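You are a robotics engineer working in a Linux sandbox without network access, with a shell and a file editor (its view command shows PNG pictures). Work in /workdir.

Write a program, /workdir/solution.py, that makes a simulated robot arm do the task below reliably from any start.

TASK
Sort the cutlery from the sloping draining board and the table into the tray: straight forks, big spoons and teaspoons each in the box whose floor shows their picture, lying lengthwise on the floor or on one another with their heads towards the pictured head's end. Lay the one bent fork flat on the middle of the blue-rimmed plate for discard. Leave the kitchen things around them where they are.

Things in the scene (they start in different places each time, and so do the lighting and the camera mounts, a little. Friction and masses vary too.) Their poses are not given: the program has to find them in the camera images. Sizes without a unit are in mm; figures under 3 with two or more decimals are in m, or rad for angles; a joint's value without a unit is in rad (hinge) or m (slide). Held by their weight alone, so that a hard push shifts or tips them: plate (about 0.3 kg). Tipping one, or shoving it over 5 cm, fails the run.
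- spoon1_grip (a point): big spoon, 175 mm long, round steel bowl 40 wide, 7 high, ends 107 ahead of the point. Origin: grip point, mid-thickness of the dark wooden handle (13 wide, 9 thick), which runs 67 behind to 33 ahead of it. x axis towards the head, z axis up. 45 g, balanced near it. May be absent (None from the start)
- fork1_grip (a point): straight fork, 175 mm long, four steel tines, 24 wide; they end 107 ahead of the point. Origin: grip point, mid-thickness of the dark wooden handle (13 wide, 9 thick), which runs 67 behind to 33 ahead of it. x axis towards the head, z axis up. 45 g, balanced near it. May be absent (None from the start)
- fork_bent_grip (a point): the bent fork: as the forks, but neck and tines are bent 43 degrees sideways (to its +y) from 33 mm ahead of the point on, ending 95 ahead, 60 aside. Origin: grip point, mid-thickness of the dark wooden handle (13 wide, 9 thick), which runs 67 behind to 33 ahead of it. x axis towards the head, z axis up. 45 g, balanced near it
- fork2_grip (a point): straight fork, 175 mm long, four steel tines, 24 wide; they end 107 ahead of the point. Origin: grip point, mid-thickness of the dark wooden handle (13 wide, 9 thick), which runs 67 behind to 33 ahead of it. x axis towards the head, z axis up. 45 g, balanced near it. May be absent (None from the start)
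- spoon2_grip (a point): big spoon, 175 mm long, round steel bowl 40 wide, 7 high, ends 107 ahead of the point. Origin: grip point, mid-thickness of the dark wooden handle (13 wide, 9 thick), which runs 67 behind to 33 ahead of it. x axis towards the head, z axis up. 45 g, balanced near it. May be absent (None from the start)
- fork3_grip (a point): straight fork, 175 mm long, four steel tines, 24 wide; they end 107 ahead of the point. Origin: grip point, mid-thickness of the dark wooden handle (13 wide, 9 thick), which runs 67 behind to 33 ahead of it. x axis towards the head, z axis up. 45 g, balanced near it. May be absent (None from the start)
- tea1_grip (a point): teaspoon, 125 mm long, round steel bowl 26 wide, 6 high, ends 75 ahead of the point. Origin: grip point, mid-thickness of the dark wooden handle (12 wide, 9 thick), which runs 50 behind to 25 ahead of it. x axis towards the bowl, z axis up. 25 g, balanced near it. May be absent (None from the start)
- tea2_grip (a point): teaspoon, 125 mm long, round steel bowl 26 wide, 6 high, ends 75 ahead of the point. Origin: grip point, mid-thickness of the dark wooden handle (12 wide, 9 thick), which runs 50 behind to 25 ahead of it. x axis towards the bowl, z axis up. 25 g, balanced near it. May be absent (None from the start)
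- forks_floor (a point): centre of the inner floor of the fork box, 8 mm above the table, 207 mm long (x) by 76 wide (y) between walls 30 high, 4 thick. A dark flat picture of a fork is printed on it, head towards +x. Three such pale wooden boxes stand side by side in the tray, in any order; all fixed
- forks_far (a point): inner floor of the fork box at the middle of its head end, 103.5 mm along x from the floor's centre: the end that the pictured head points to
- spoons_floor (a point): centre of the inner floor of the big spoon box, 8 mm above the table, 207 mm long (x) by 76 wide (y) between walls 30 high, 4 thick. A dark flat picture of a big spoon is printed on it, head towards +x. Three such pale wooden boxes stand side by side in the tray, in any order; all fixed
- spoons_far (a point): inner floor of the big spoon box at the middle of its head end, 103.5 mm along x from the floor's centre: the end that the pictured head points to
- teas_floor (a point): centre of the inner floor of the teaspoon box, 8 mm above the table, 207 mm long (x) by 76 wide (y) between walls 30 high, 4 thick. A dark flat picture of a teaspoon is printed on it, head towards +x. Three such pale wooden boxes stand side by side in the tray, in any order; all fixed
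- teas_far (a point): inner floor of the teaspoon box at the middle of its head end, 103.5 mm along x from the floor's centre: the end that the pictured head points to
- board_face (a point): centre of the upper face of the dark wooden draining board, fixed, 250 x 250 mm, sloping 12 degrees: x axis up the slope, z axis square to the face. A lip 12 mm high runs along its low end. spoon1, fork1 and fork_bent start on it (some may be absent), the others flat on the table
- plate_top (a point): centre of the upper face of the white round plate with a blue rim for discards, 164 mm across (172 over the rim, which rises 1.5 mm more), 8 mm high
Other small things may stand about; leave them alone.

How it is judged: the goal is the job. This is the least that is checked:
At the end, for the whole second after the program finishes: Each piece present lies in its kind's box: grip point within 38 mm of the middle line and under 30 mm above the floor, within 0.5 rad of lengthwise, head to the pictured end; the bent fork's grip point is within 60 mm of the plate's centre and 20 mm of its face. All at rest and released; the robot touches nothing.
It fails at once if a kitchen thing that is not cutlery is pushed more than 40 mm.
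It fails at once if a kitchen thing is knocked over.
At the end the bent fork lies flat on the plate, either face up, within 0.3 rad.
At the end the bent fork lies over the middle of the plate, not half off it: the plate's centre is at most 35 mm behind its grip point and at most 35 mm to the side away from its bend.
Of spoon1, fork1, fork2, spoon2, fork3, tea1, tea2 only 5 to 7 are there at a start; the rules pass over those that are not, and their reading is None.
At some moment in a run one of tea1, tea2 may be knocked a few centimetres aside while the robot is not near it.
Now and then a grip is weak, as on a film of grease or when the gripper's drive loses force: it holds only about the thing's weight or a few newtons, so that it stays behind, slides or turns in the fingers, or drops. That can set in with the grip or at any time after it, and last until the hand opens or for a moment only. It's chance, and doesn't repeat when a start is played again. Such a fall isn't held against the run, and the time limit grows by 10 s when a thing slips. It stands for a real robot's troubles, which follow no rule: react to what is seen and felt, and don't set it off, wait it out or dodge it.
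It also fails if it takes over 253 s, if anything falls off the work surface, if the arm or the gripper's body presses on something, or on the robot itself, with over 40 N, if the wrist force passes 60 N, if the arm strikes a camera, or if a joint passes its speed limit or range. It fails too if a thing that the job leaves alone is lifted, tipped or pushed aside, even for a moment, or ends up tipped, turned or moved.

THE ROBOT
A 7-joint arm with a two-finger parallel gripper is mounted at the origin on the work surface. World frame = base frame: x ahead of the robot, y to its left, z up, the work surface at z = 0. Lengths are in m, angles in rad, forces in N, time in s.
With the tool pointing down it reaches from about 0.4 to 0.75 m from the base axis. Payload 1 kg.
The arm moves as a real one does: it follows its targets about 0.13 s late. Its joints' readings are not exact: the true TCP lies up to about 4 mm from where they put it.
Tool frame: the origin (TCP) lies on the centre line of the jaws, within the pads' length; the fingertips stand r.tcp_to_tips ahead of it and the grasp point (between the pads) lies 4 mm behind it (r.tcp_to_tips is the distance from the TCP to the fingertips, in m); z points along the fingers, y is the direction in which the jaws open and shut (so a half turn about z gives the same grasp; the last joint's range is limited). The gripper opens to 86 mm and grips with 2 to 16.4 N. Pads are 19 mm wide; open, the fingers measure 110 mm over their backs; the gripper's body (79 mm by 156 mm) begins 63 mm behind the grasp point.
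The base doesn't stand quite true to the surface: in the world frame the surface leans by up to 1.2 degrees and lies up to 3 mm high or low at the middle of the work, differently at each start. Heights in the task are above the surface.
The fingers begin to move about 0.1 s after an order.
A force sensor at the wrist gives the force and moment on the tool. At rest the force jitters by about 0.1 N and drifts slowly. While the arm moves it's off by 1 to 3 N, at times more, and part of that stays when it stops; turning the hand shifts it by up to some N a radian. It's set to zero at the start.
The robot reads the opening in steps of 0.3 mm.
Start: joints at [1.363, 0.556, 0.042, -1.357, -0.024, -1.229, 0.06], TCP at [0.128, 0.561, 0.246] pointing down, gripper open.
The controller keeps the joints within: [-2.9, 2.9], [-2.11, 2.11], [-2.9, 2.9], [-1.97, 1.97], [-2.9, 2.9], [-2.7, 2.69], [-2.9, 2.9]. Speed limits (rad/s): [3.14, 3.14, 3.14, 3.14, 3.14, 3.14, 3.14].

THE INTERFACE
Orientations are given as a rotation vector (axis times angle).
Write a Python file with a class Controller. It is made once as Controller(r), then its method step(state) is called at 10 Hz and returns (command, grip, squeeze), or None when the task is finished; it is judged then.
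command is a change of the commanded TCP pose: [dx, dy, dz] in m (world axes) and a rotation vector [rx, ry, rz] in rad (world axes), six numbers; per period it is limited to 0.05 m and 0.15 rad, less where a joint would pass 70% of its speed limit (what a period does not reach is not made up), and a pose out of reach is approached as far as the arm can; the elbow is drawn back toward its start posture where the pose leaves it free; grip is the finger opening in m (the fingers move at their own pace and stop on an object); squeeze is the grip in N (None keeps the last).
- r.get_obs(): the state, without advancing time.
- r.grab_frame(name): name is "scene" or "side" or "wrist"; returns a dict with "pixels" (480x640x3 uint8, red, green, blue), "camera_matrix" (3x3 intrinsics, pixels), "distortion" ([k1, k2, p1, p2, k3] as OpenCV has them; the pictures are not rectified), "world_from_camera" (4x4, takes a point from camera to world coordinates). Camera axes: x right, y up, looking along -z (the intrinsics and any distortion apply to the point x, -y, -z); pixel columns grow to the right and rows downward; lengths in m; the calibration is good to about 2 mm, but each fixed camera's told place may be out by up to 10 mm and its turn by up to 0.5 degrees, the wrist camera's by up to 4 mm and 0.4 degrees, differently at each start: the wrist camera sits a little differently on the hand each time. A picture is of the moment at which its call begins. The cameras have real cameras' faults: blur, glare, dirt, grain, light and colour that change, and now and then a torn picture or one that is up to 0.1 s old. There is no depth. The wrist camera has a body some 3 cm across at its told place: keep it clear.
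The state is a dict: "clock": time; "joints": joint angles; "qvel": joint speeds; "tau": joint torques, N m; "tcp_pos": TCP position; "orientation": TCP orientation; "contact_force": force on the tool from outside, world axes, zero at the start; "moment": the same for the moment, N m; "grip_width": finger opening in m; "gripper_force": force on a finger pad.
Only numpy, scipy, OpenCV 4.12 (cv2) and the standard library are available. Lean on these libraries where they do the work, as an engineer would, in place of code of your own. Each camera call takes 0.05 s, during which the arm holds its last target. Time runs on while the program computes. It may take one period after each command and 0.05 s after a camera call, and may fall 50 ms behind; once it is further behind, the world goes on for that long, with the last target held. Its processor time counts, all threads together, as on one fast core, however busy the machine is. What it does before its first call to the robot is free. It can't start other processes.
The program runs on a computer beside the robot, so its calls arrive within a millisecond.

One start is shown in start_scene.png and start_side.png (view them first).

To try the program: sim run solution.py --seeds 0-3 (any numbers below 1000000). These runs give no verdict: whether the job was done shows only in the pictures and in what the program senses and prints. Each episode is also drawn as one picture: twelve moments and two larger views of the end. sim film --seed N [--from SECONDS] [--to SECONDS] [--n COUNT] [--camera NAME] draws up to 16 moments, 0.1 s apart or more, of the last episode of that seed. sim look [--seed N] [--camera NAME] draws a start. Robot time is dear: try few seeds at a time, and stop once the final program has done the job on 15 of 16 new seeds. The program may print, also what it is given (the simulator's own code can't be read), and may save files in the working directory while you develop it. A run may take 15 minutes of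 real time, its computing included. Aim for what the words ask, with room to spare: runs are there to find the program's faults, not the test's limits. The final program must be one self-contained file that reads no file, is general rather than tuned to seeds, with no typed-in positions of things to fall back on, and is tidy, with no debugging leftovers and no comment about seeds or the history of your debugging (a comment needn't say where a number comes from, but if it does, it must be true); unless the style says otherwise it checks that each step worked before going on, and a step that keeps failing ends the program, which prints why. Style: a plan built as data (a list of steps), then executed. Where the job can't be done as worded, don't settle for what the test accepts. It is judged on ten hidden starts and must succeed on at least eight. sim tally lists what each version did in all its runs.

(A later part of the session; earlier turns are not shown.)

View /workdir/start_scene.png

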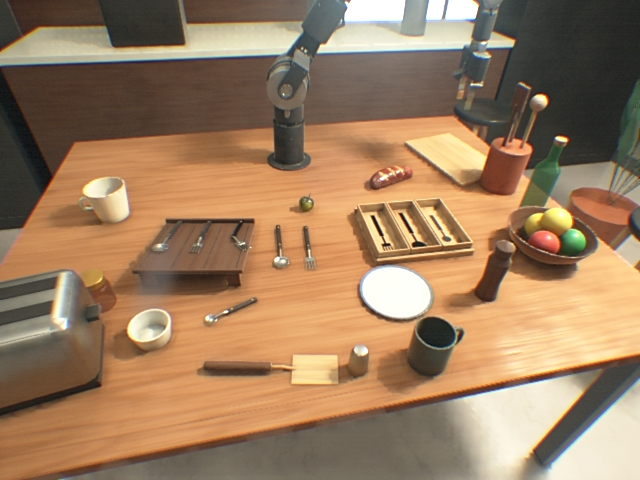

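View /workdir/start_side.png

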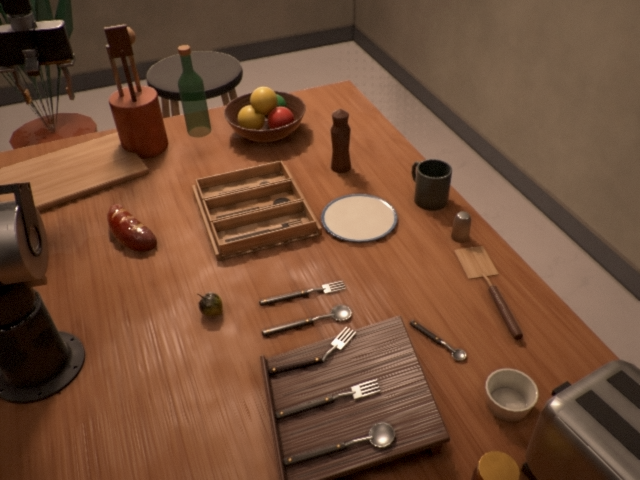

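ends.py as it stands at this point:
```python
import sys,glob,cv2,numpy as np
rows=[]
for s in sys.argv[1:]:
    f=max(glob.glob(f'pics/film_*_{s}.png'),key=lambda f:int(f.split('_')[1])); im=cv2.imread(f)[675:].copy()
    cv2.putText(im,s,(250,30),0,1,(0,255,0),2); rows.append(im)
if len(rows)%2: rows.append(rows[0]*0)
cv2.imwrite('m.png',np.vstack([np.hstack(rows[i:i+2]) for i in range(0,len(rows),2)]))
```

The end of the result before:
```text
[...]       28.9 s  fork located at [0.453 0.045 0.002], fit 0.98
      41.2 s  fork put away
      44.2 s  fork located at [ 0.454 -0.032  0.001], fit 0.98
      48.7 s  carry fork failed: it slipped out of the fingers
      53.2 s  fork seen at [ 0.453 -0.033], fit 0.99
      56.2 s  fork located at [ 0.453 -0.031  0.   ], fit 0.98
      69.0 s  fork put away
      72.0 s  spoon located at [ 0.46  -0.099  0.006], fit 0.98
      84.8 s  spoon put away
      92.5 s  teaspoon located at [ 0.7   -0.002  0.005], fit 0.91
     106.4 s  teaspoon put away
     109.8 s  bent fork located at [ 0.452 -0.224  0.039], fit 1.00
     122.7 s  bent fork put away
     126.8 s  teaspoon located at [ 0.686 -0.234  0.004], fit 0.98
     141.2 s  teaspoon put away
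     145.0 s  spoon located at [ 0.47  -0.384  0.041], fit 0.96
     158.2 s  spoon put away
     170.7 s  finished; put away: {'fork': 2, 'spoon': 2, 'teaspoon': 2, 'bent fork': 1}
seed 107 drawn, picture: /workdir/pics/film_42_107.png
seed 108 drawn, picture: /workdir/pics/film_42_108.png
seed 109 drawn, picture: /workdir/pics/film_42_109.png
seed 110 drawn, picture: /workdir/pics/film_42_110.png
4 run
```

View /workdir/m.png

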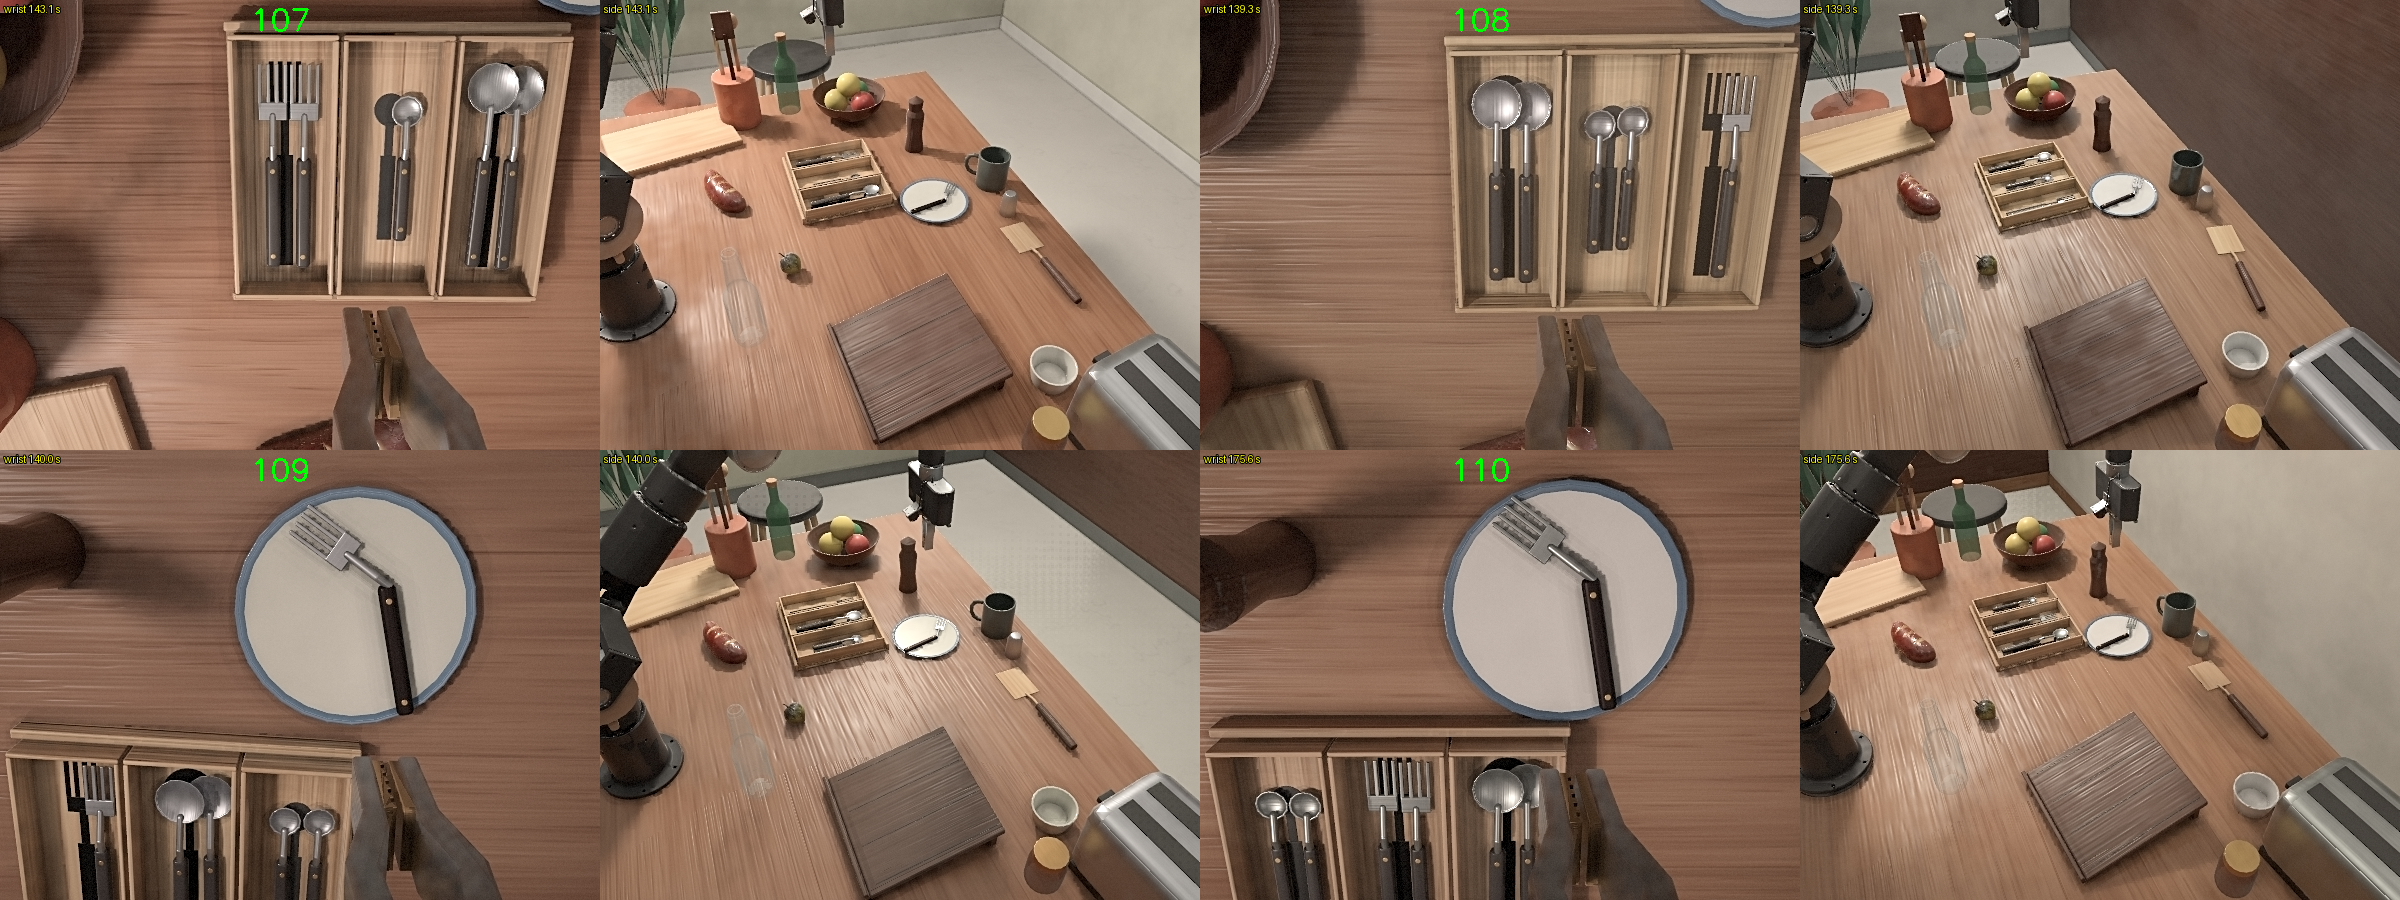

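```bash
cd /workdir && sim run solution.py --seeds 111-114 2>&1 | grep -v "box at\|plate at\|board at"; python3 ends.py 111 112 113 114
```

View /workdir/m.png

```text
seed 111: ran (175.22 s, 19.42 s of it while the program computed)
  peaks (forces smoothed over 0.04 s; joint_speed as a share of its limit): {'wrist_N': 13.28, 'joint_speed': 0.5}
  printed:
      22.5 s  bent fork seen at [ 0.414 -0.297], fit 1.00
      22.5 s  fork seen at [ 0.413 -0.383], fit 1.00
      22.5 s  fork seen at [0.461 0.048], fit 0.99
      22.5 s  spoon seen at [ 0.413 -0.221], fit 0.99
      22.5 s  fork seen at [ 0.491 -0.029], fit 0.99
      22.5 s  spoon seen at [ 0.457 -0.102], fit 0.98
      22.5 s  teaspoon seen at [ 0.66  -0.123], fit 0.98
      22.5 s  teaspoon seen at [ 0.677 -0.241], fit 0.84
      28.9 s  fork located at [0.463 0.046 0.002], fit 0.98
      41.0 s  fork put away
      43.9 s  fork located at [ 0.492 -0.03   0.003], fit 0.98
      56.5 s  fork put away
      59.5 s  spoon located at [ 0.457 -0.102  0.008], fit 0.96
      72.3 s  spoon put away
      76.7 s  teaspoon located at [ 0.662 -0.123  0.005], fit 0.97
      90.4 s  teaspoon put away
      94.0 s  spoon located at [ 0.414 -0.221  0.036], fit 0.98
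     108.0 s  spoon put away
     112.3 s  teaspoon located at [ 0.678 -0.24   0.005], fit 0.83
     125.6 s  teaspoon put away
     129.0 s  bent fork located at [ 0.413 -0.295  0.035], fit 1.00
     142.3 s  bent fork put away
     145.7 s  fork located at [ 0.413 -0.383  0.034], fit 1.00
     158.4 s  fork put away
     170.6 s  finished; put away: {'fork': 3, 'spoon': 2, 'teaspoon': 2, 'bent fork': 1}
seed 112: ran (161.42 s, 20.52 s of it while the program computed)
  peaks (forces smoothed over 0.04 s; joint_speed as a share of its limit): {'wrist_N': 15.77, 'joint_speed': 0.55}
  printed:
      22.7 s  bent fork seen at [ 0.431 -0.294], fit 1.00
      22.7 s  fork seen at [0.473 0.043], fit 1.00
      22.7 s  spoon seen at [ 0.422 -0.378], fit 0.99
      22.7 s  spoon seen at [ 0.495 -0.026], fit 0.99
      22.7 s  teaspoon seen at [ 0.677 -0.229], fit 0.98
      22.7 s  teaspoon seen at [ 0.684 -0.064], fit 0.98
      29.1 s  fork located at [ 0.473  0.045 -0.003], fit 1.00
      33.6 s  carry fork failed: it slipped out of the fingers
      37.7 s  fork seen at [0.471 0.043], fit 0.99
      40.9 s  fork located at [ 0.472  0.045 -0.005], fit 0.99
      53.4 s  fork put away
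      56.3 s  spoon located at [ 0.495 -0.026  0.004], fit 0.99
      69.3 s  spoon put away
      74.4 s  teaspoon located at [ 0.681 -0.064  0.001], fit 0.96
      87.5 s  teaspoon put away
      94.7 s  teaspoon located at [ 0.683 -0.282  0.004], fit 0.95
     109.5 s  teaspoon put away
     113.1 s  bent fork located at [ 0.43  -0.292  0.028], fit 1.00
     126.2 s  bent fork put away
     129.6 s  spoon located at [ 0.424 -0.378  0.033], fit 0.99
     143.2 s  spoon put away
     156.0 s  finished; put away: {'fork': 1, 'spoon': 2, 'teaspoon': 2, 'bent fork': 1}
seed 113: ran (159.37 s, 16.57 s of it while the program computed)
  peaks (forces smoothed over 0.04 s; joint_speed as a share of its limit): {'wrist_N': 16.36, 'joint_speed': 0.48}
  printed:
      21.7 s  bent fork seen at [ 0.45  -0.374], fit 1.00
      21.7 s  fork seen at [ 0.443 -0.221], fit 1.00
      21.7 s  fork seen at [0.485 0.049], fit 0.99
      21.7 s  spoon seen at [ 0.484 -0.1  ], fit 0.99
      21.7 s  spoon seen at [ 0.441 -0.293], fit 0.98
      21.7 s  teaspoon seen at [ 0.686 -0.063], fit 0.98
      21.7 s  teaspoon seen at [ 0.675 -0.232], fit 0.92
      27.3 s  fork located at [0.486 0.049 0.005], fit 0.98
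      39.6 s  fork put away
      42.6 s  spoon located at [ 0.483 -0.099  0.007], fit 0.98
      54.7 s  spoon put away
      58.9 s  teaspoon located at [ 0.684 -0.057  0.003], fit 0.98
      72.5 s  teaspoon put away
      76.2 s  fork located at [ 0.443 -0.219  0.043], fit 1.00
      90.4 s  fork put away
      95.0 s  teaspoon located at [ 0.673 -0.234  0.003], fit 0.90
     109.0 s  teaspoon put away
     112.5 s  spoon located at [ 0.441 -0.292  0.042], fit 0.98
     125.4 s  spoon put away
     129.8 s  bent fork located at [ 0.45  -0.374  0.041], fit 1.00
     143.1 s  bent fork put away
     154.8 s  finished; put away: {'fork': 2, 'spoon': 2, 'teaspoon': 2, 'bent fork': 1}
seed 114: ran (173.47 s, 18.57 s of it while the program computed)
  peaks (forces smoothed over 0.04 s; joint_speed as a share of its limit): {'wrist_N': 18.4, 'joint_speed': 0.53}
  printed:
      22.5 s  bent fork seen at [ 0.475 -0.314], fit 1.00
      22.5 s  fork seen at [ 0.461 -0.392], fit 1.00
      22.5 s  fork seen at [ 0.462 -0.029], fit 1.00
      22.5 s  fork seen at [ 0.457 -0.096], fit 1.00
      22.5 s  spoon seen at [0.472 0.047], fit 0.99
      22.5 s  spoon seen at [ 0.479 -0.234], fit 0.91
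      22.5 s  teaspoon seen at [ 0.678 -0.128], fit 1.00
      22.5 s  teaspoon seen at [ 0.683 -0.232], fit 0.94
      28.7 s  spoon located at [ 0.471  0.047 -0.   ], fit 0.99
      41.0 s  spoon put away
      44.0 s  fork located at [ 0.463 -0.029 -0.004], fit 0.99
      56.5 s  fork put away
      59.2 s  fork located at [ 0.458 -0.096 -0.004], fit 0.99
      71.6 s  fork put away
      74.8 s  teaspoon located at [ 0.677 -0.127  0.001], fit 0.99
      88.1 s  teaspoon put away
      92.0 s  spoon located at [ 0.48  -0.234  0.038], fit 0.99
     105.1 s  spoon put away
     110.5 s  teaspoon located at [ 0.684 -0.231  0.001], fit 0.89
     124.5 s  teaspoon put away
     127.9 s  bent fork located at [ 0.474 -0.312  0.04 ], fit 1.00
     140.7 s  bent fork put away
     144.1 s  fork located at [ 0.463 -0.392  0.04 ], fit 1.00
     156.8 s  fork put away
     168.9 s  finished; put away: {'spoon': 2, 'fork': 3, 'teaspoon': 2, 'bent fork': 1}
seed 111 drawn, picture: /workdir/pics/film_46_111.png
seed 112 drawn, picture: /workdir/pics/film_46_112.png
seed 113 drawn, picture: /workdir/pics/film_46_113.png
seed 114 drawn, picture: /workdir/pics/film_46_114.png
4 run
```

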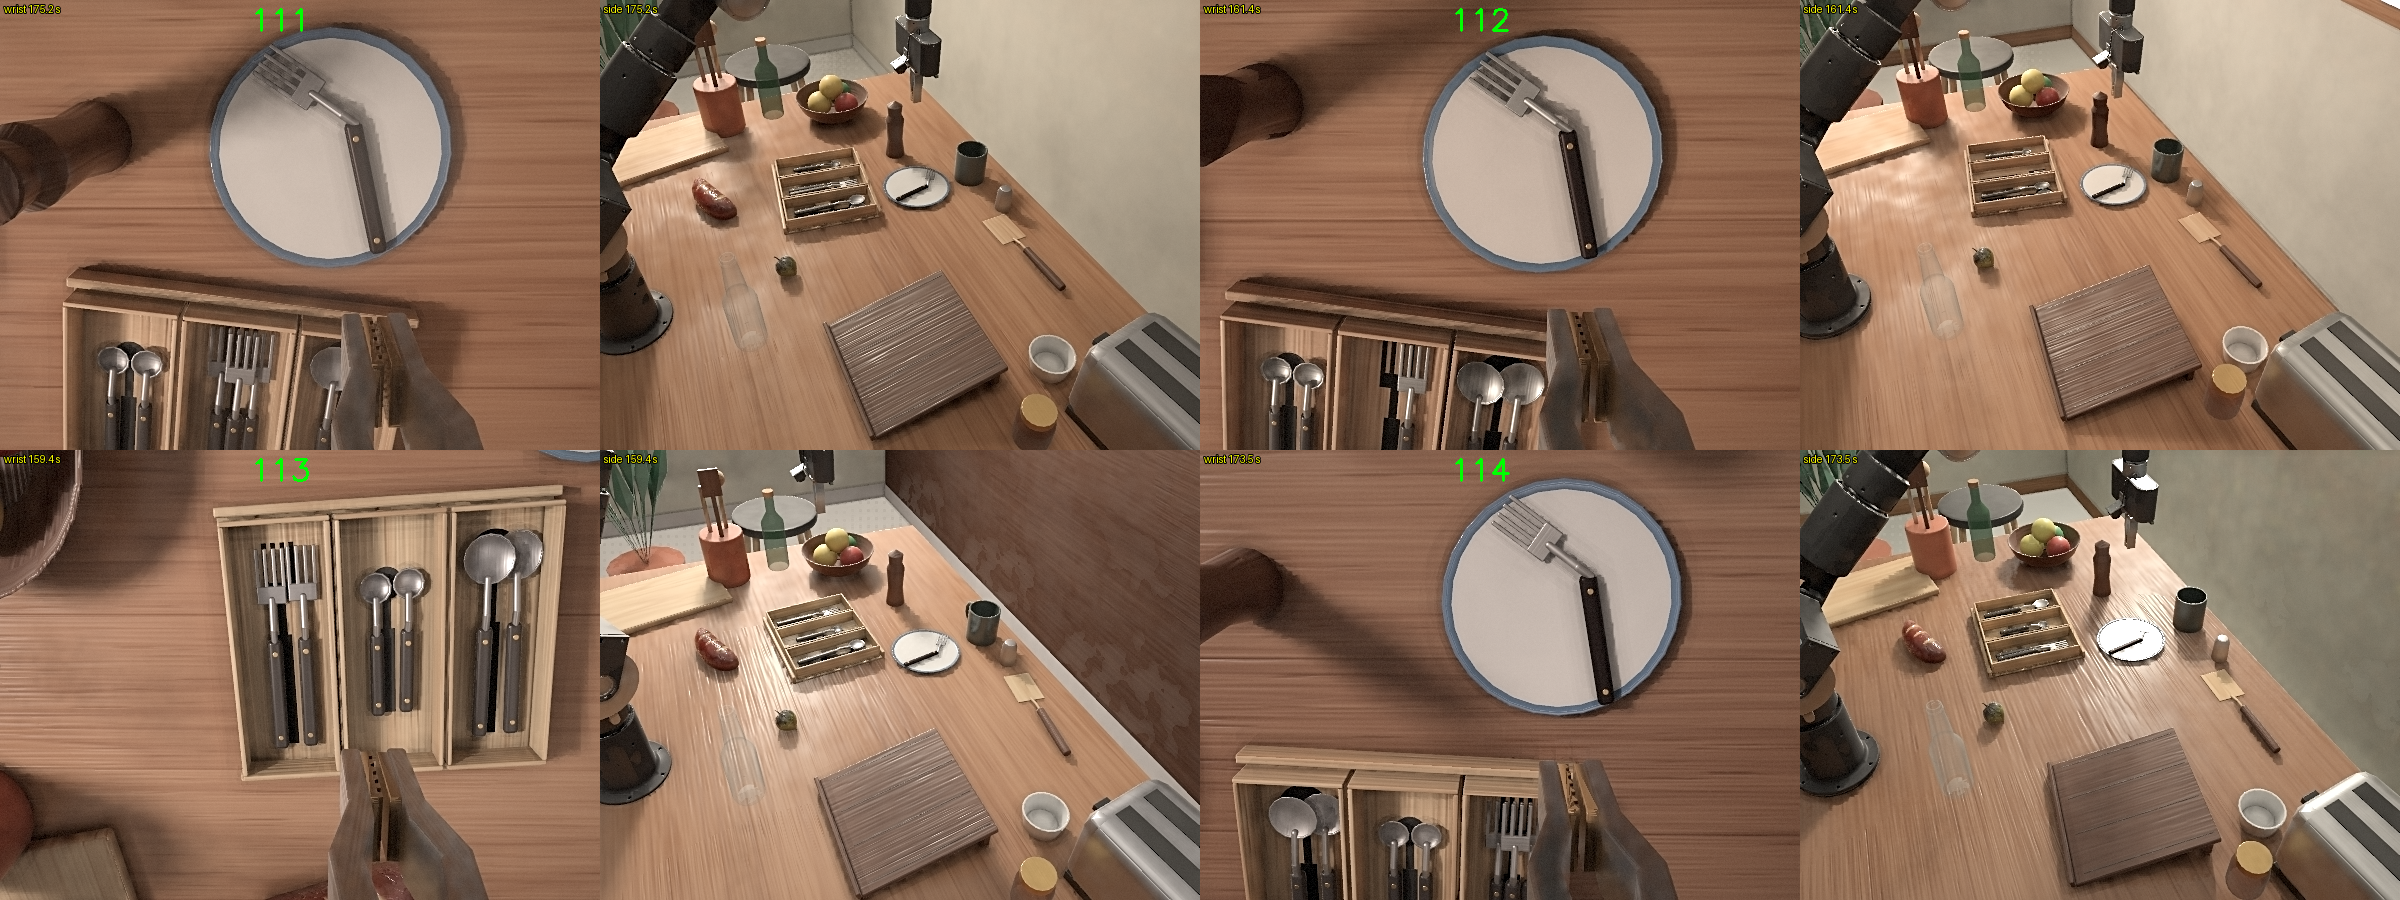

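```bash
cd /workdir && sim run solution.py --seeds 115-119 2>&1 | grep -v "box at\|plate at\|board at"; python3 ends.py 115 116 117 118 119
```

View /workdir/m.png

```text
seed 115: ran (175.12 s, 18.97 s of it while the program computed)
  peaks (forces smoothed over 0.04 s; joint_speed as a share of its limit): {'wrist_N': 18.64, 'joint_speed': 0.44}
  printed:
      22.7 s  bent fork seen at [ 0.438 -0.205], fit 1.00
      22.7 s  fork seen at [ 0.423 -0.369], fit 1.00
      22.7 s  fork seen at [ 0.466 -0.104], fit 1.00
      22.7 s  fork seen at [0.472 0.047], fit 0.99
      22.7 s  spoon seen at [ 0.458 -0.026], fit 0.99
      22.7 s  spoon seen at [ 0.431 -0.286], fit 0.99
      22.7 s  teaspoon seen at [ 0.682 -0.061], fit 0.96
      22.7 s  teaspoon seen at [ 0.67  -0.248], fit 0.95
      28.5 s  fork located at [ 0.472  0.049 -0.004], fit 0.99
      40.0 s  fork put away
      42.5 s  spoon located at [ 0.458 -0.026  0.   ], fit 0.99
      54.6 s  spoon put away
      57.8 s  fork located at [ 0.467 -0.105 -0.003], fit 0.99
      69.8 s  fork put away
      74.8 s  teaspoon located at [ 0.682 -0.063 -0.005], fit 0.87
      88.2 s  teaspoon put away
      91.7 s  bent fork located at [ 0.437 -0.205  0.027], fit 1.00
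     105.2 s  bent fork put away
     111.0 s  teaspoon located at [ 0.639 -0.203 -0.001], fit 0.97
     125.1 s  teaspoon put away
     129.2 s  spoon located at [ 0.432 -0.287  0.031], fit 0.97
     141.9 s  spoon put away
     146.1 s  fork located at [ 0.424 -0.367  0.03 ], fit 1.00
     158.3 s  fork put away
     170.8 s  finished; put away: {'fork': 3, 'spoon': 2, 'teaspoon': 2, 'bent fork': 1}
seed 116: ran (140.23 s, 17.13 s of it while the program computed)
  peaks (forces smoothed over 0.04 s; joint_speed as a share of its limit): {'wrist_N': 14.46, 'joint_speed': 0.52}
  printed:
      22.3 s  bent fork seen at [ 0.457 -0.373], fit 1.00
      22.3 s  fork seen at [ 0.486 -0.022], fit 0.99
      22.3 s  fork seen at [0.488 0.044], fit 0.99
      22.3 s  spoon seen at [ 0.467 -0.098], fit 0.99
      22.3 s  spoon seen at [ 0.453 -0.294], fit 0.98
      22.3 s  teaspoon seen at [ 0.689 -0.065], fit 0.99
      28.1 s  fork located at [0.489 0.043 0.   ], fit 0.99
      40.2 s  fork put away
      43.1 s  fork located at [ 0.487 -0.021  0.001], fit 0.99
      55.6 s  fork put away
      58.6 s  spoon located at [ 0.468 -0.098  0.005], fit 0.99
      70.9 s  spoon put away
      77.7 s  teaspoon located at [ 0.69  -0.129  0.003], fit 0.99
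      91.1 s  teaspoon put away
      94.7 s  spoon located at [ 0.454 -0.294  0.04 ], fit 0.97
     107.7 s  spoon put away
     111.3 s  bent fork located at [ 0.458 -0.372  0.041], fit 1.00
     124.0 s  bent fork put away
     135.5 s  finished; put away: {'fork': 2, 'spoon': 2, 'teaspoon': 1, 'bent fork': 1}
seed 117: ran (157.73 s, 20.38 s of it while the program computed)
  peaks (forces smoothed over 0.04 s; joint_speed as a share of its limit): {'wrist_N': 17.84, 'joint_speed': 0.45}
  printed:
      21.8 s  bent fork seen at [ 0.442 -0.387], fit 1.00
      21.8 s  fork seen at [ 0.46  -0.227], fit 1.00
      21.8 s  fork seen at [ 0.461 -0.035], fit 1.00
      21.8 s  spoon seen at [ 0.445 -0.306], fit 0.99
      21.8 s  teaspoon seen at [ 0.683 -0.071], fit 0.98
      21.8 s  teaspoon seen at [ 0.675 -0.251], fit 0.96
      27.8 s  fork located at [ 0.462 -0.034 -0.001], fit 1.00
      39.6 s  fork put away
      42.6 s  teaspoon located at [ 0.682 -0.068  0.001], fit 0.98
      55.8 s  teaspoon put away
      59.4 s  fork located at [ 0.461 -0.227  0.034], fit 1.00
      72.0 s  fork put away
      76.3 s  teaspoon located at [ 0.676 -0.251 -0.003], fit 0.98
      89.1 s  teaspoon put away
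      92.5 s  spoon located at [ 0.446 -0.306  0.034], fit 0.99
     105.7 s  spoon put away
     110.2 s  bent fork located at [ 0.442 -0.387  0.034], fit 1.00
     123.4 s  bent fork put away
     135.1 s  spoon seen at [0.461 0.224], fit 0.75
     140.5 s  spoon lies in its place
     152.9 s  finished; put away: {'fork': 2, 'teaspoon': 2, 'spoon': 2, 'bent fork': 1}
seed 118: ran (145.82 s, 18.52 s of it while the program computed)
  peaks (forces smoothed over 0.04 s; joint_speed as a share of its limit): {'wrist_N': 14.67, 'joint_speed': 0.58}
  printed:
      22.2 s  bent fork seen at [ 0.436 -0.377], fit 1.00
      22.2 s  fork seen at [ 0.463 -0.107], fit 0.99
      22.2 s  spoon seen at [ 0.477 -0.028], fit 0.97
      22.2 s  spoon seen at [ 0.449 -0.22 ], fit 0.95
      22.2 s  teaspoon seen at [ 0.682 -0.057], fit 0.93
      22.2 s  teaspoon seen at [ 0.675 -0.21 ], fit 0.86
      28.6 s  spoon located at [ 0.478 -0.027  0.002], fit 0.94
      40.9 s  spoon put away
      44.0 s  fork located at [ 0.464 -0.105 -0.001], fit 0.94
      56.4 s  fork put away
      60.8 s  teaspoon located at [ 0.684 -0.056 -0.   ], fit 0.90
      73.8 s  teaspoon put away
      77.8 s  spoon located at [ 0.452 -0.219  0.037], fit 0.96
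      90.7 s  spoon put away
      97.2 s  teaspoon located at [ 0.658 -0.26  -0.004], fit 0.92
     110.9 s  teaspoon put away
     115.5 s  bent fork located at [ 0.437 -0.376  0.034], fit 1.00
     128.6 s  bent fork put away
     140.4 s  finished; put away: {'spoon': 2, 'fork': 1, 'teaspoon': 2, 'bent fork': 1}
seed 119: ran (204.08 s, 26.03 s of it while the program computed)
  peaks (forces smoothed over 0.04 s; joint_speed as a share of its limit): {'wrist_N': 16.61, 'joint_speed': 0.55}
  printed:
      23.3 s  bent fork seen at [ 0.436 -0.238], fit 1.00
      23.3 s  fork seen at [ 0.437 -0.321], fit 0.99
      23.3 s  fork seen at [0.445 0.043], fit 0.99
      23.3 s  spoon seen at [ 0.432 -0.401], fit 0.99
      23.3 s  spoon seen at [ 0.458 -0.03 ], fit 0.99
      23.3 s  fork seen at [ 0.467 -0.105], fit 0.98
      23.3 s  teaspoon seen at [ 0.681 -0.071], fit 0.97
      23.3 s  teaspoon seen at [ 0.678 -0.233], fit 0.96
      29.6 s  fork located at [0.446 0.044 0.003], fit 0.99
      42.3 s  fork put away
      45.4 s  spoon located at [ 0.458 -0.03   0.007], fit 0.98
      58.0 s  spoon put away
      61.1 s  fork located at [ 0.468 -0.105  0.003], fit 0.99
      73.8 s  fork put away
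      81.0 s  teaspoon located at [ 0.705 -0.118  0.003], fit 0.98
      94.4 s  teaspoon put away
      97.6 s  bent fork located at [ 0.438 -0.237  0.041], fit 1.00
     110.9 s  bent fork put away
     114.9 s  teaspoon located at [ 0.682 -0.237  0.002], fit 0.97
     129.3 s  teaspoon put away
     132.9 s  fork located at [ 0.438 -0.318  0.038], fit 1.00
     146.4 s  fork put away
     150.2 s  spoon located at [ 0.434 -0.401  0.04 ], fit 0.99
     163.5 s  spoon put away
     175.8 s  spoon seen at [0.605 0.202], fit 0.51
     184.0 s  no spoon there on a closer look
     198.9 s  finished; put away: {'fork': 3, 'spoon': 2, 'teaspoon': 2, 'bent fork': 1}
seed 115 drawn, picture: /workdir/pics/film_51_115.png
seed 116 drawn, picture: /workdir/pics/film_51_116.png
seed 117 drawn, picture: /workdir/pics/film_51_117.png
seed 118 drawn, picture: /workdir/pics/film_51_118.png
seed 119 drawn, picture: /workdir/pics/film_51_119.png
5 run
```

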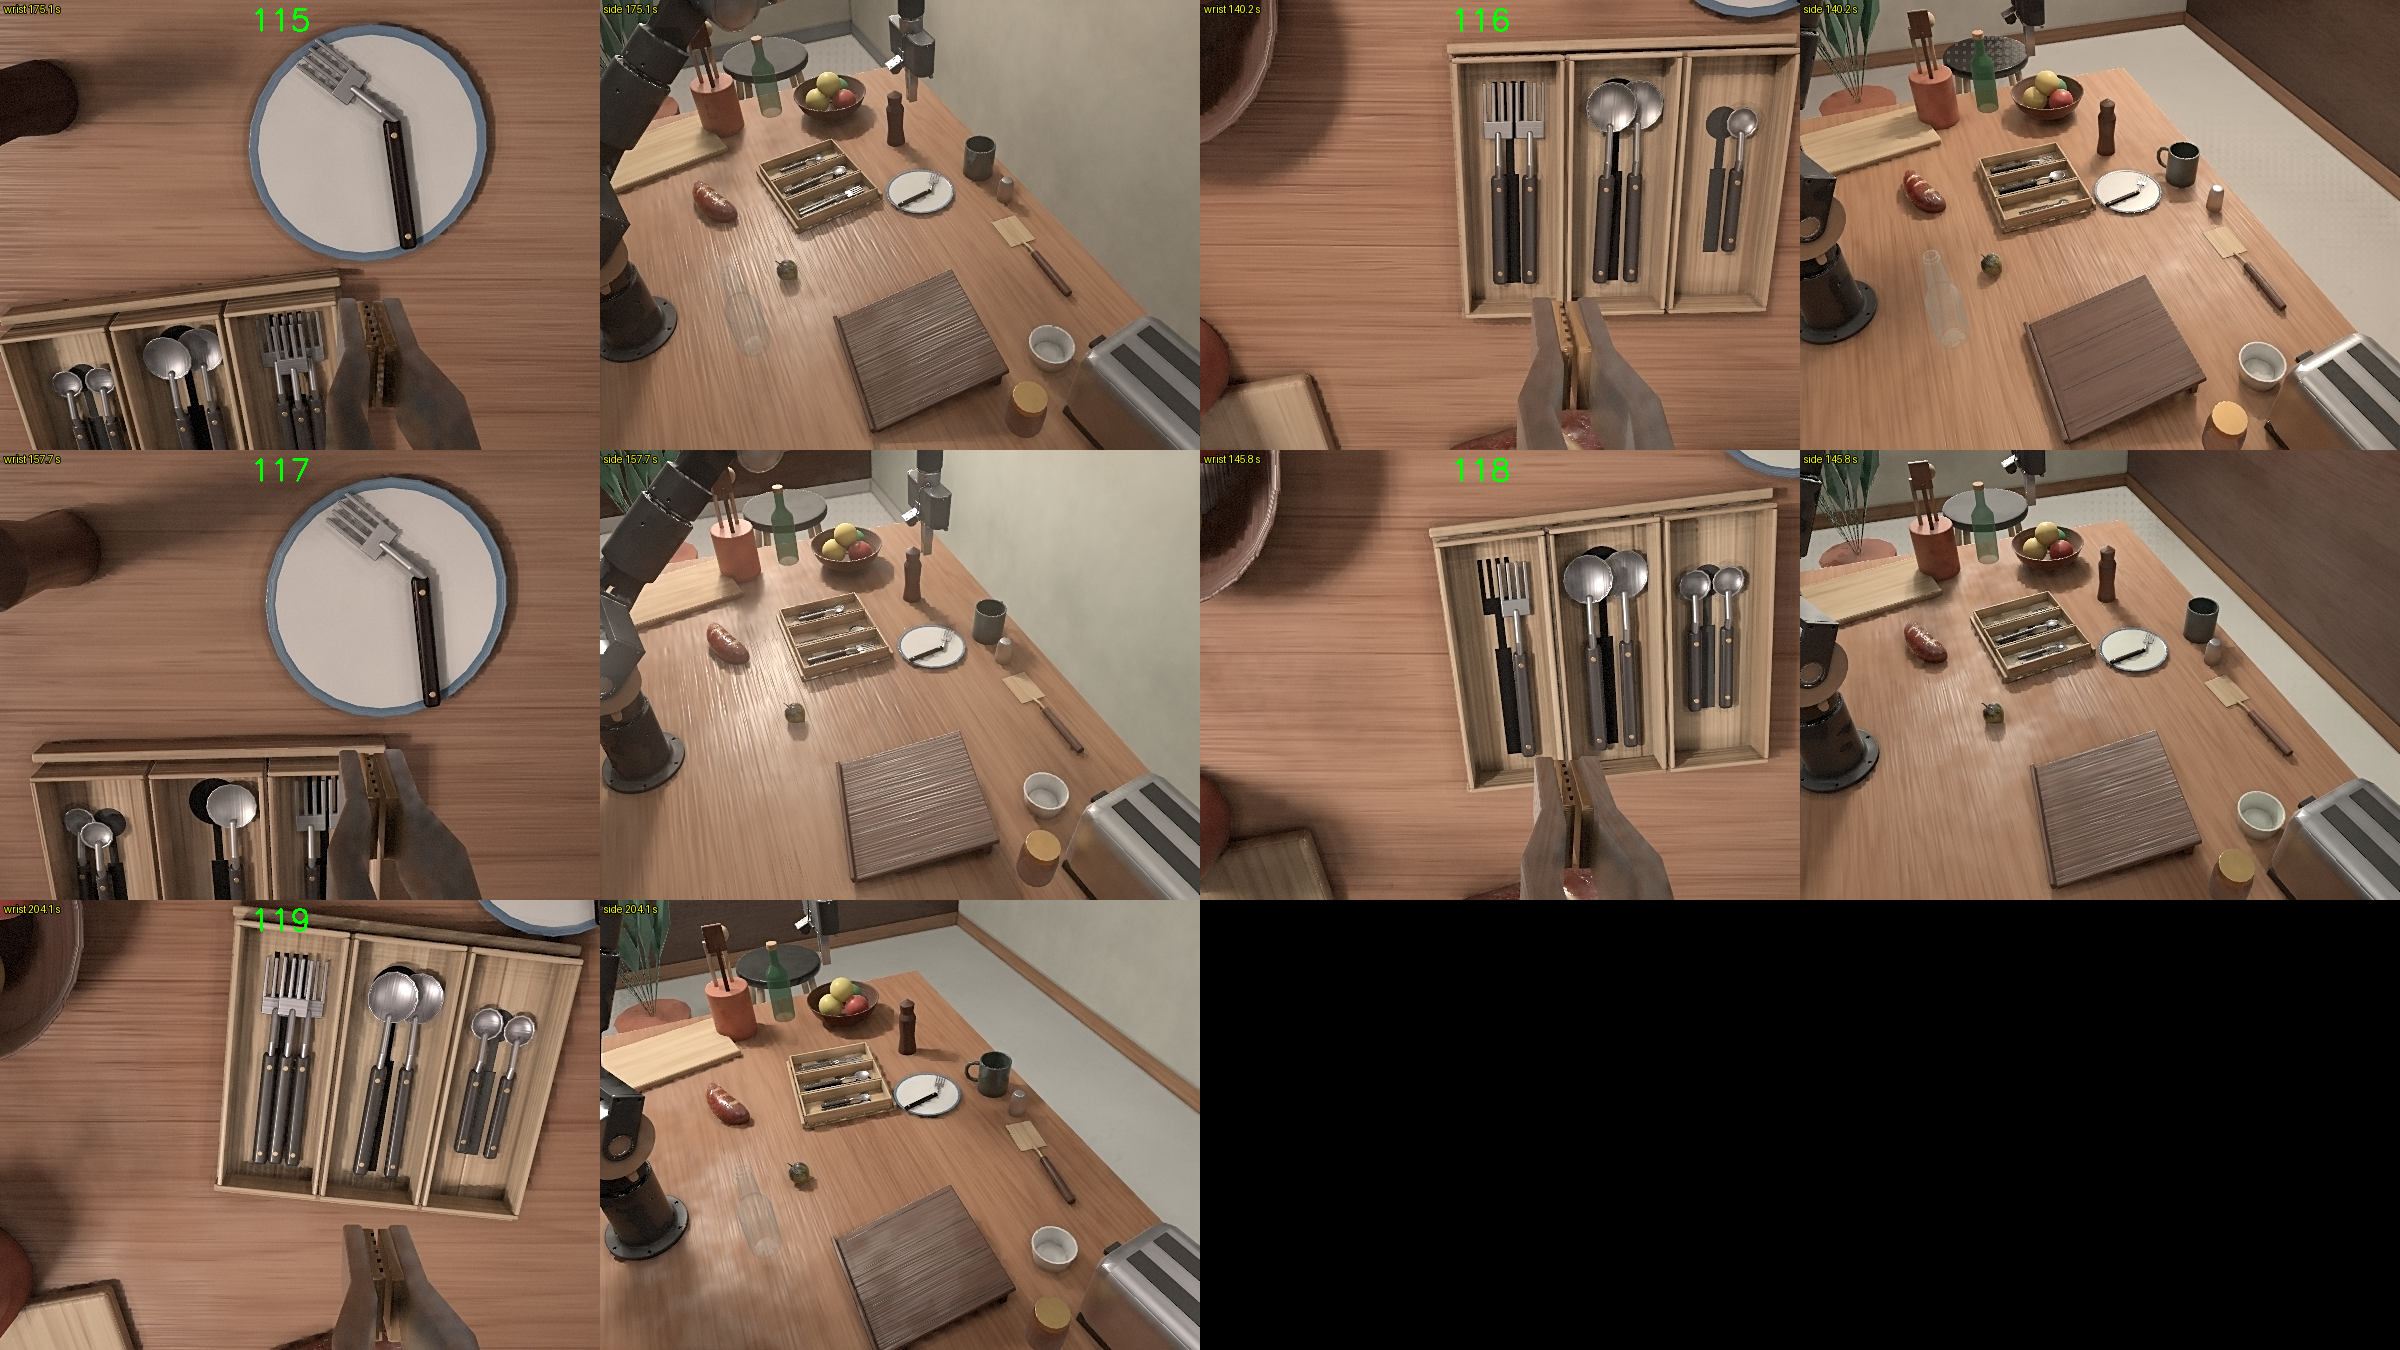

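```bash
cd /workdir && sim tally | tail -40; sim film --seed 117 --from 49 --to 57 --n 16 --camera wrist; sim film --seed 117 --from 148 --to 156 --n 8 --camera wrist; python3 -m pyflakes solution.py; grep -n -i "seed\|debug\|open(" solution.py
```

```text
versions 1-3: 6 runs
version 4, exp2b.py: 1 runs, on seeds 1; peak wrist force 3 N, highest fall 118 mm, largest shift of a thing to be left alone 0 mm
version 5, dev.py: 1 runs, on seeds 1; peak wrist force 15 N, highest fall 1 mm, largest shift of a thing to be left alone 0 mm
version 6, dev.py: 4 runs, on seeds 10-13; peak wrist force 30 N, highest fall 2 mm, largest shift of a thing to be left alone 0 mm
version 7, exp3.py: 1 runs, on seeds 10; peak wrist force 11 N, highest fall 0 mm, largest shift of a thing to be left alone 0 mm
version 8, dev.py: 4 runs, on seeds 20-23; peak wrist force 15 N, highest fall 52 mm, largest shift of a thing to be left alone 0 mm
version 9, dev.py: 4 runs, on seeds 20-23; peak wrist force 60 N, highest fall 60 mm, largest shift of a thing to be left alone 0 mm
version 10, dev.py: 3 runs, on seeds 20,22-23; peak wrist force 34 N, highest fall 63 mm, largest shift of a thing to be left alone 0 mm
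version 11, dev.py: 4 runs, on seeds 30-33; peak wrist force 19 N, highest fall 45 mm, largest shift of a thing to be left alone 0 mm
version 12, solution.py: 4 runs, on seeds 100-103; peak wrist force 18 N, highest fall 43 mm, largest shift of a thing to be left alone 0 mm
version 13, dev.py: 1 runs, on seeds 102; peak wrist force 18 N, highest fall 1 mm, largest shift of a thing to be left alone 0 mm
version 14, solution.py as it stands: 17 runs, on seeds 102,104-119; peak wrist force 19 N, highest fall 2 mm, largest shift of a thing to be left alone 0 mm
version 15, dev.py: 1 runs, on seeds 104; peak wrist force 14 N, highest fall 0 mm, largest shift of a thing to be left alone 0 mm
picture: /workdir/pics/part_3_117.png
picture: /workdir/pics/part_4_117.png
```

View /workdir/pics/part_3_117.png

View /workdir/pics/part_4_117.png

```bash
cd /workdir && python3 ends.py 100 101; sim film --seed 117 --from 83 --to 90.5 --n 16 --camera wrist
```

View /workdir/m.png

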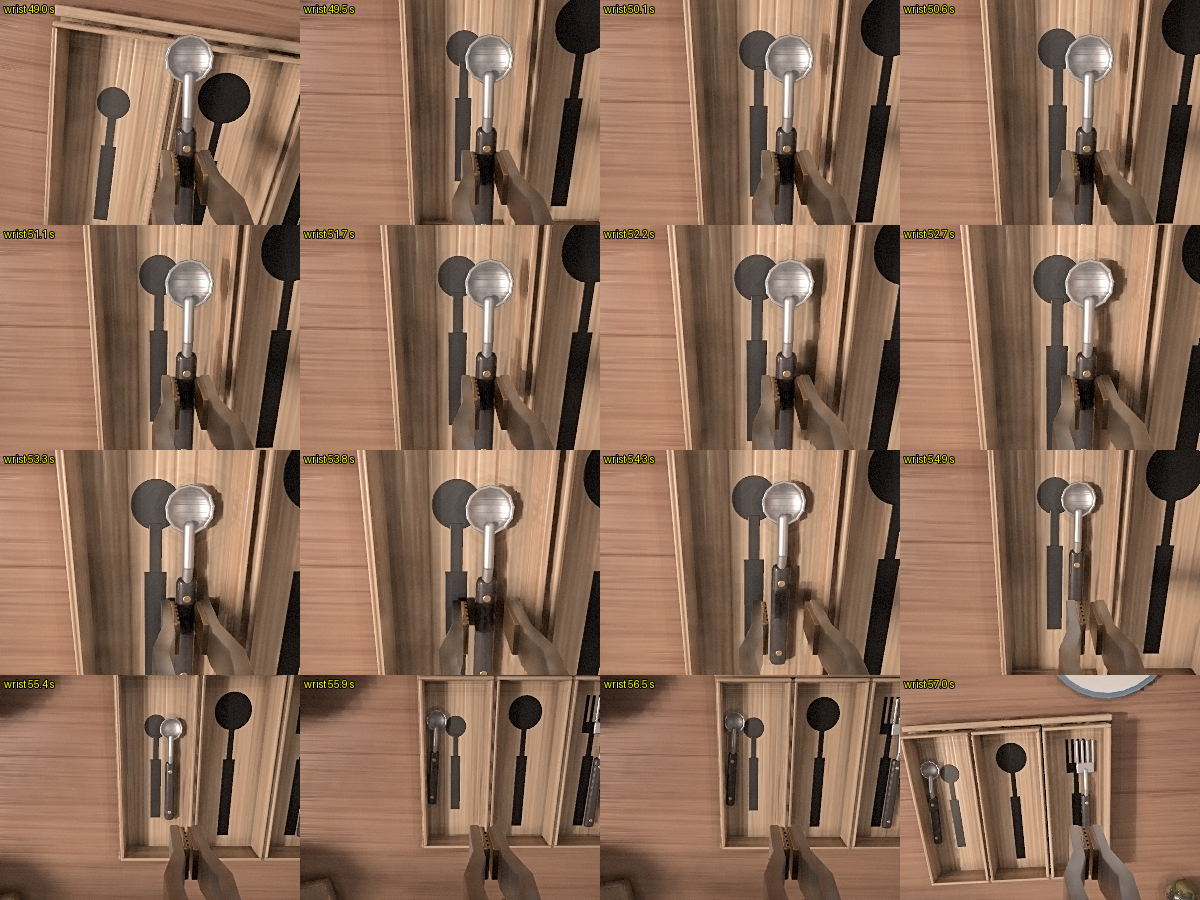

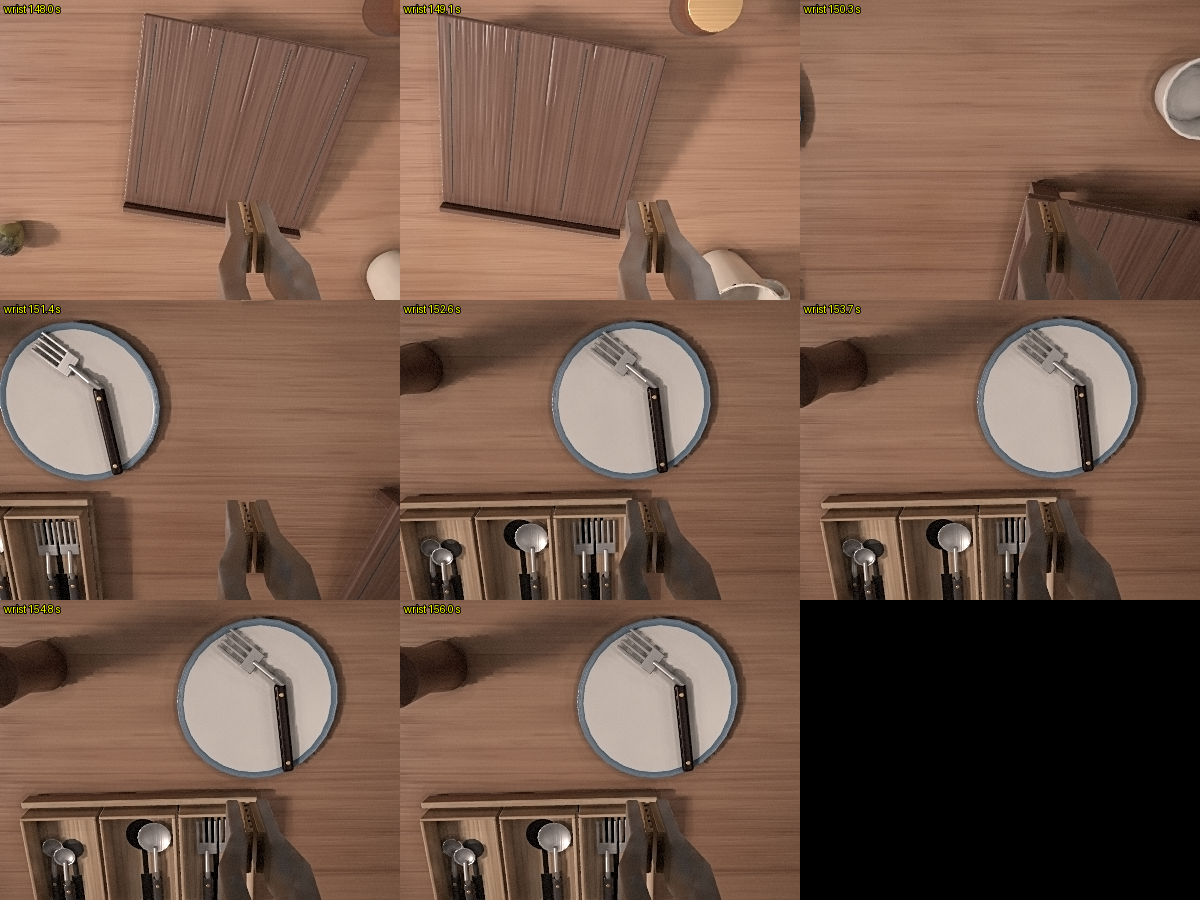

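```text
picture: /workdir/pics/part_5_117.png
```

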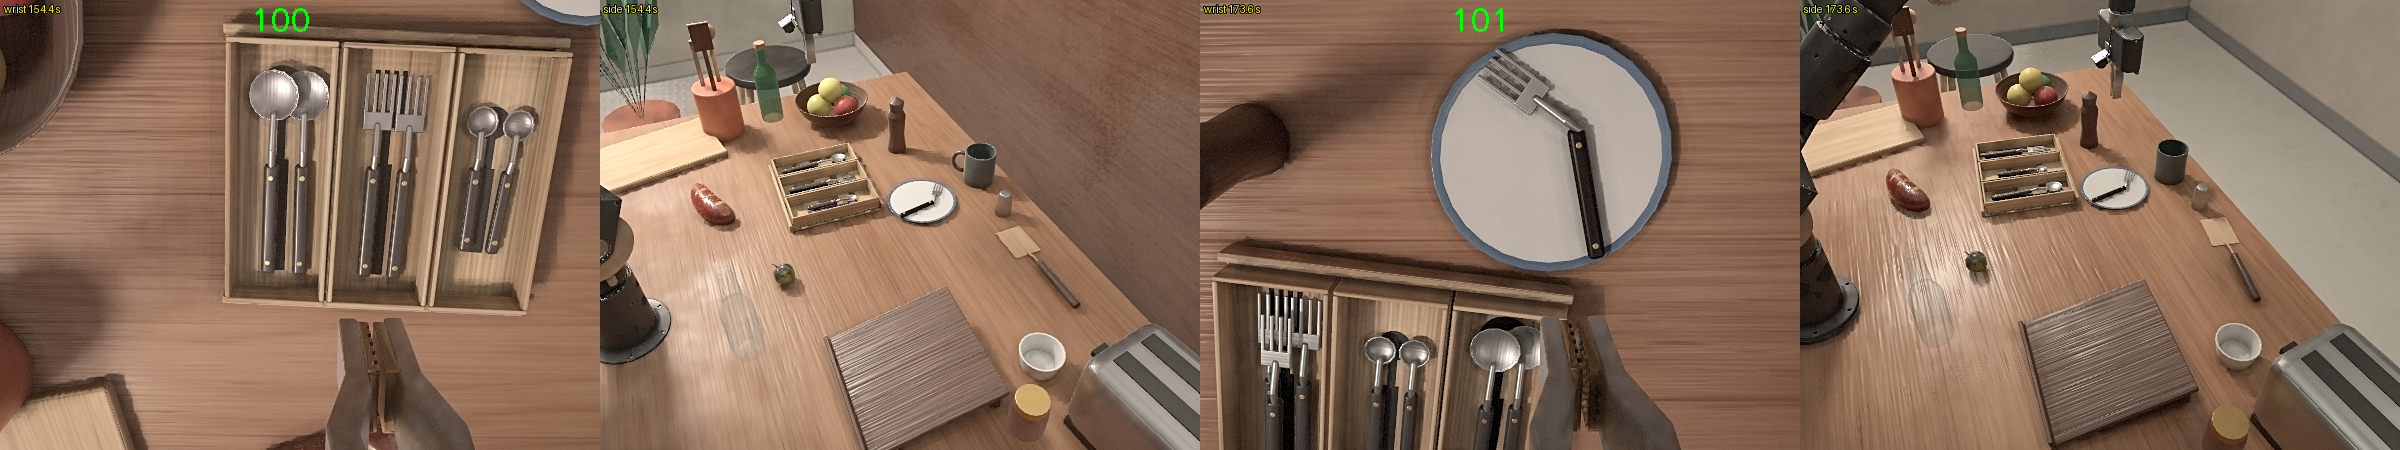

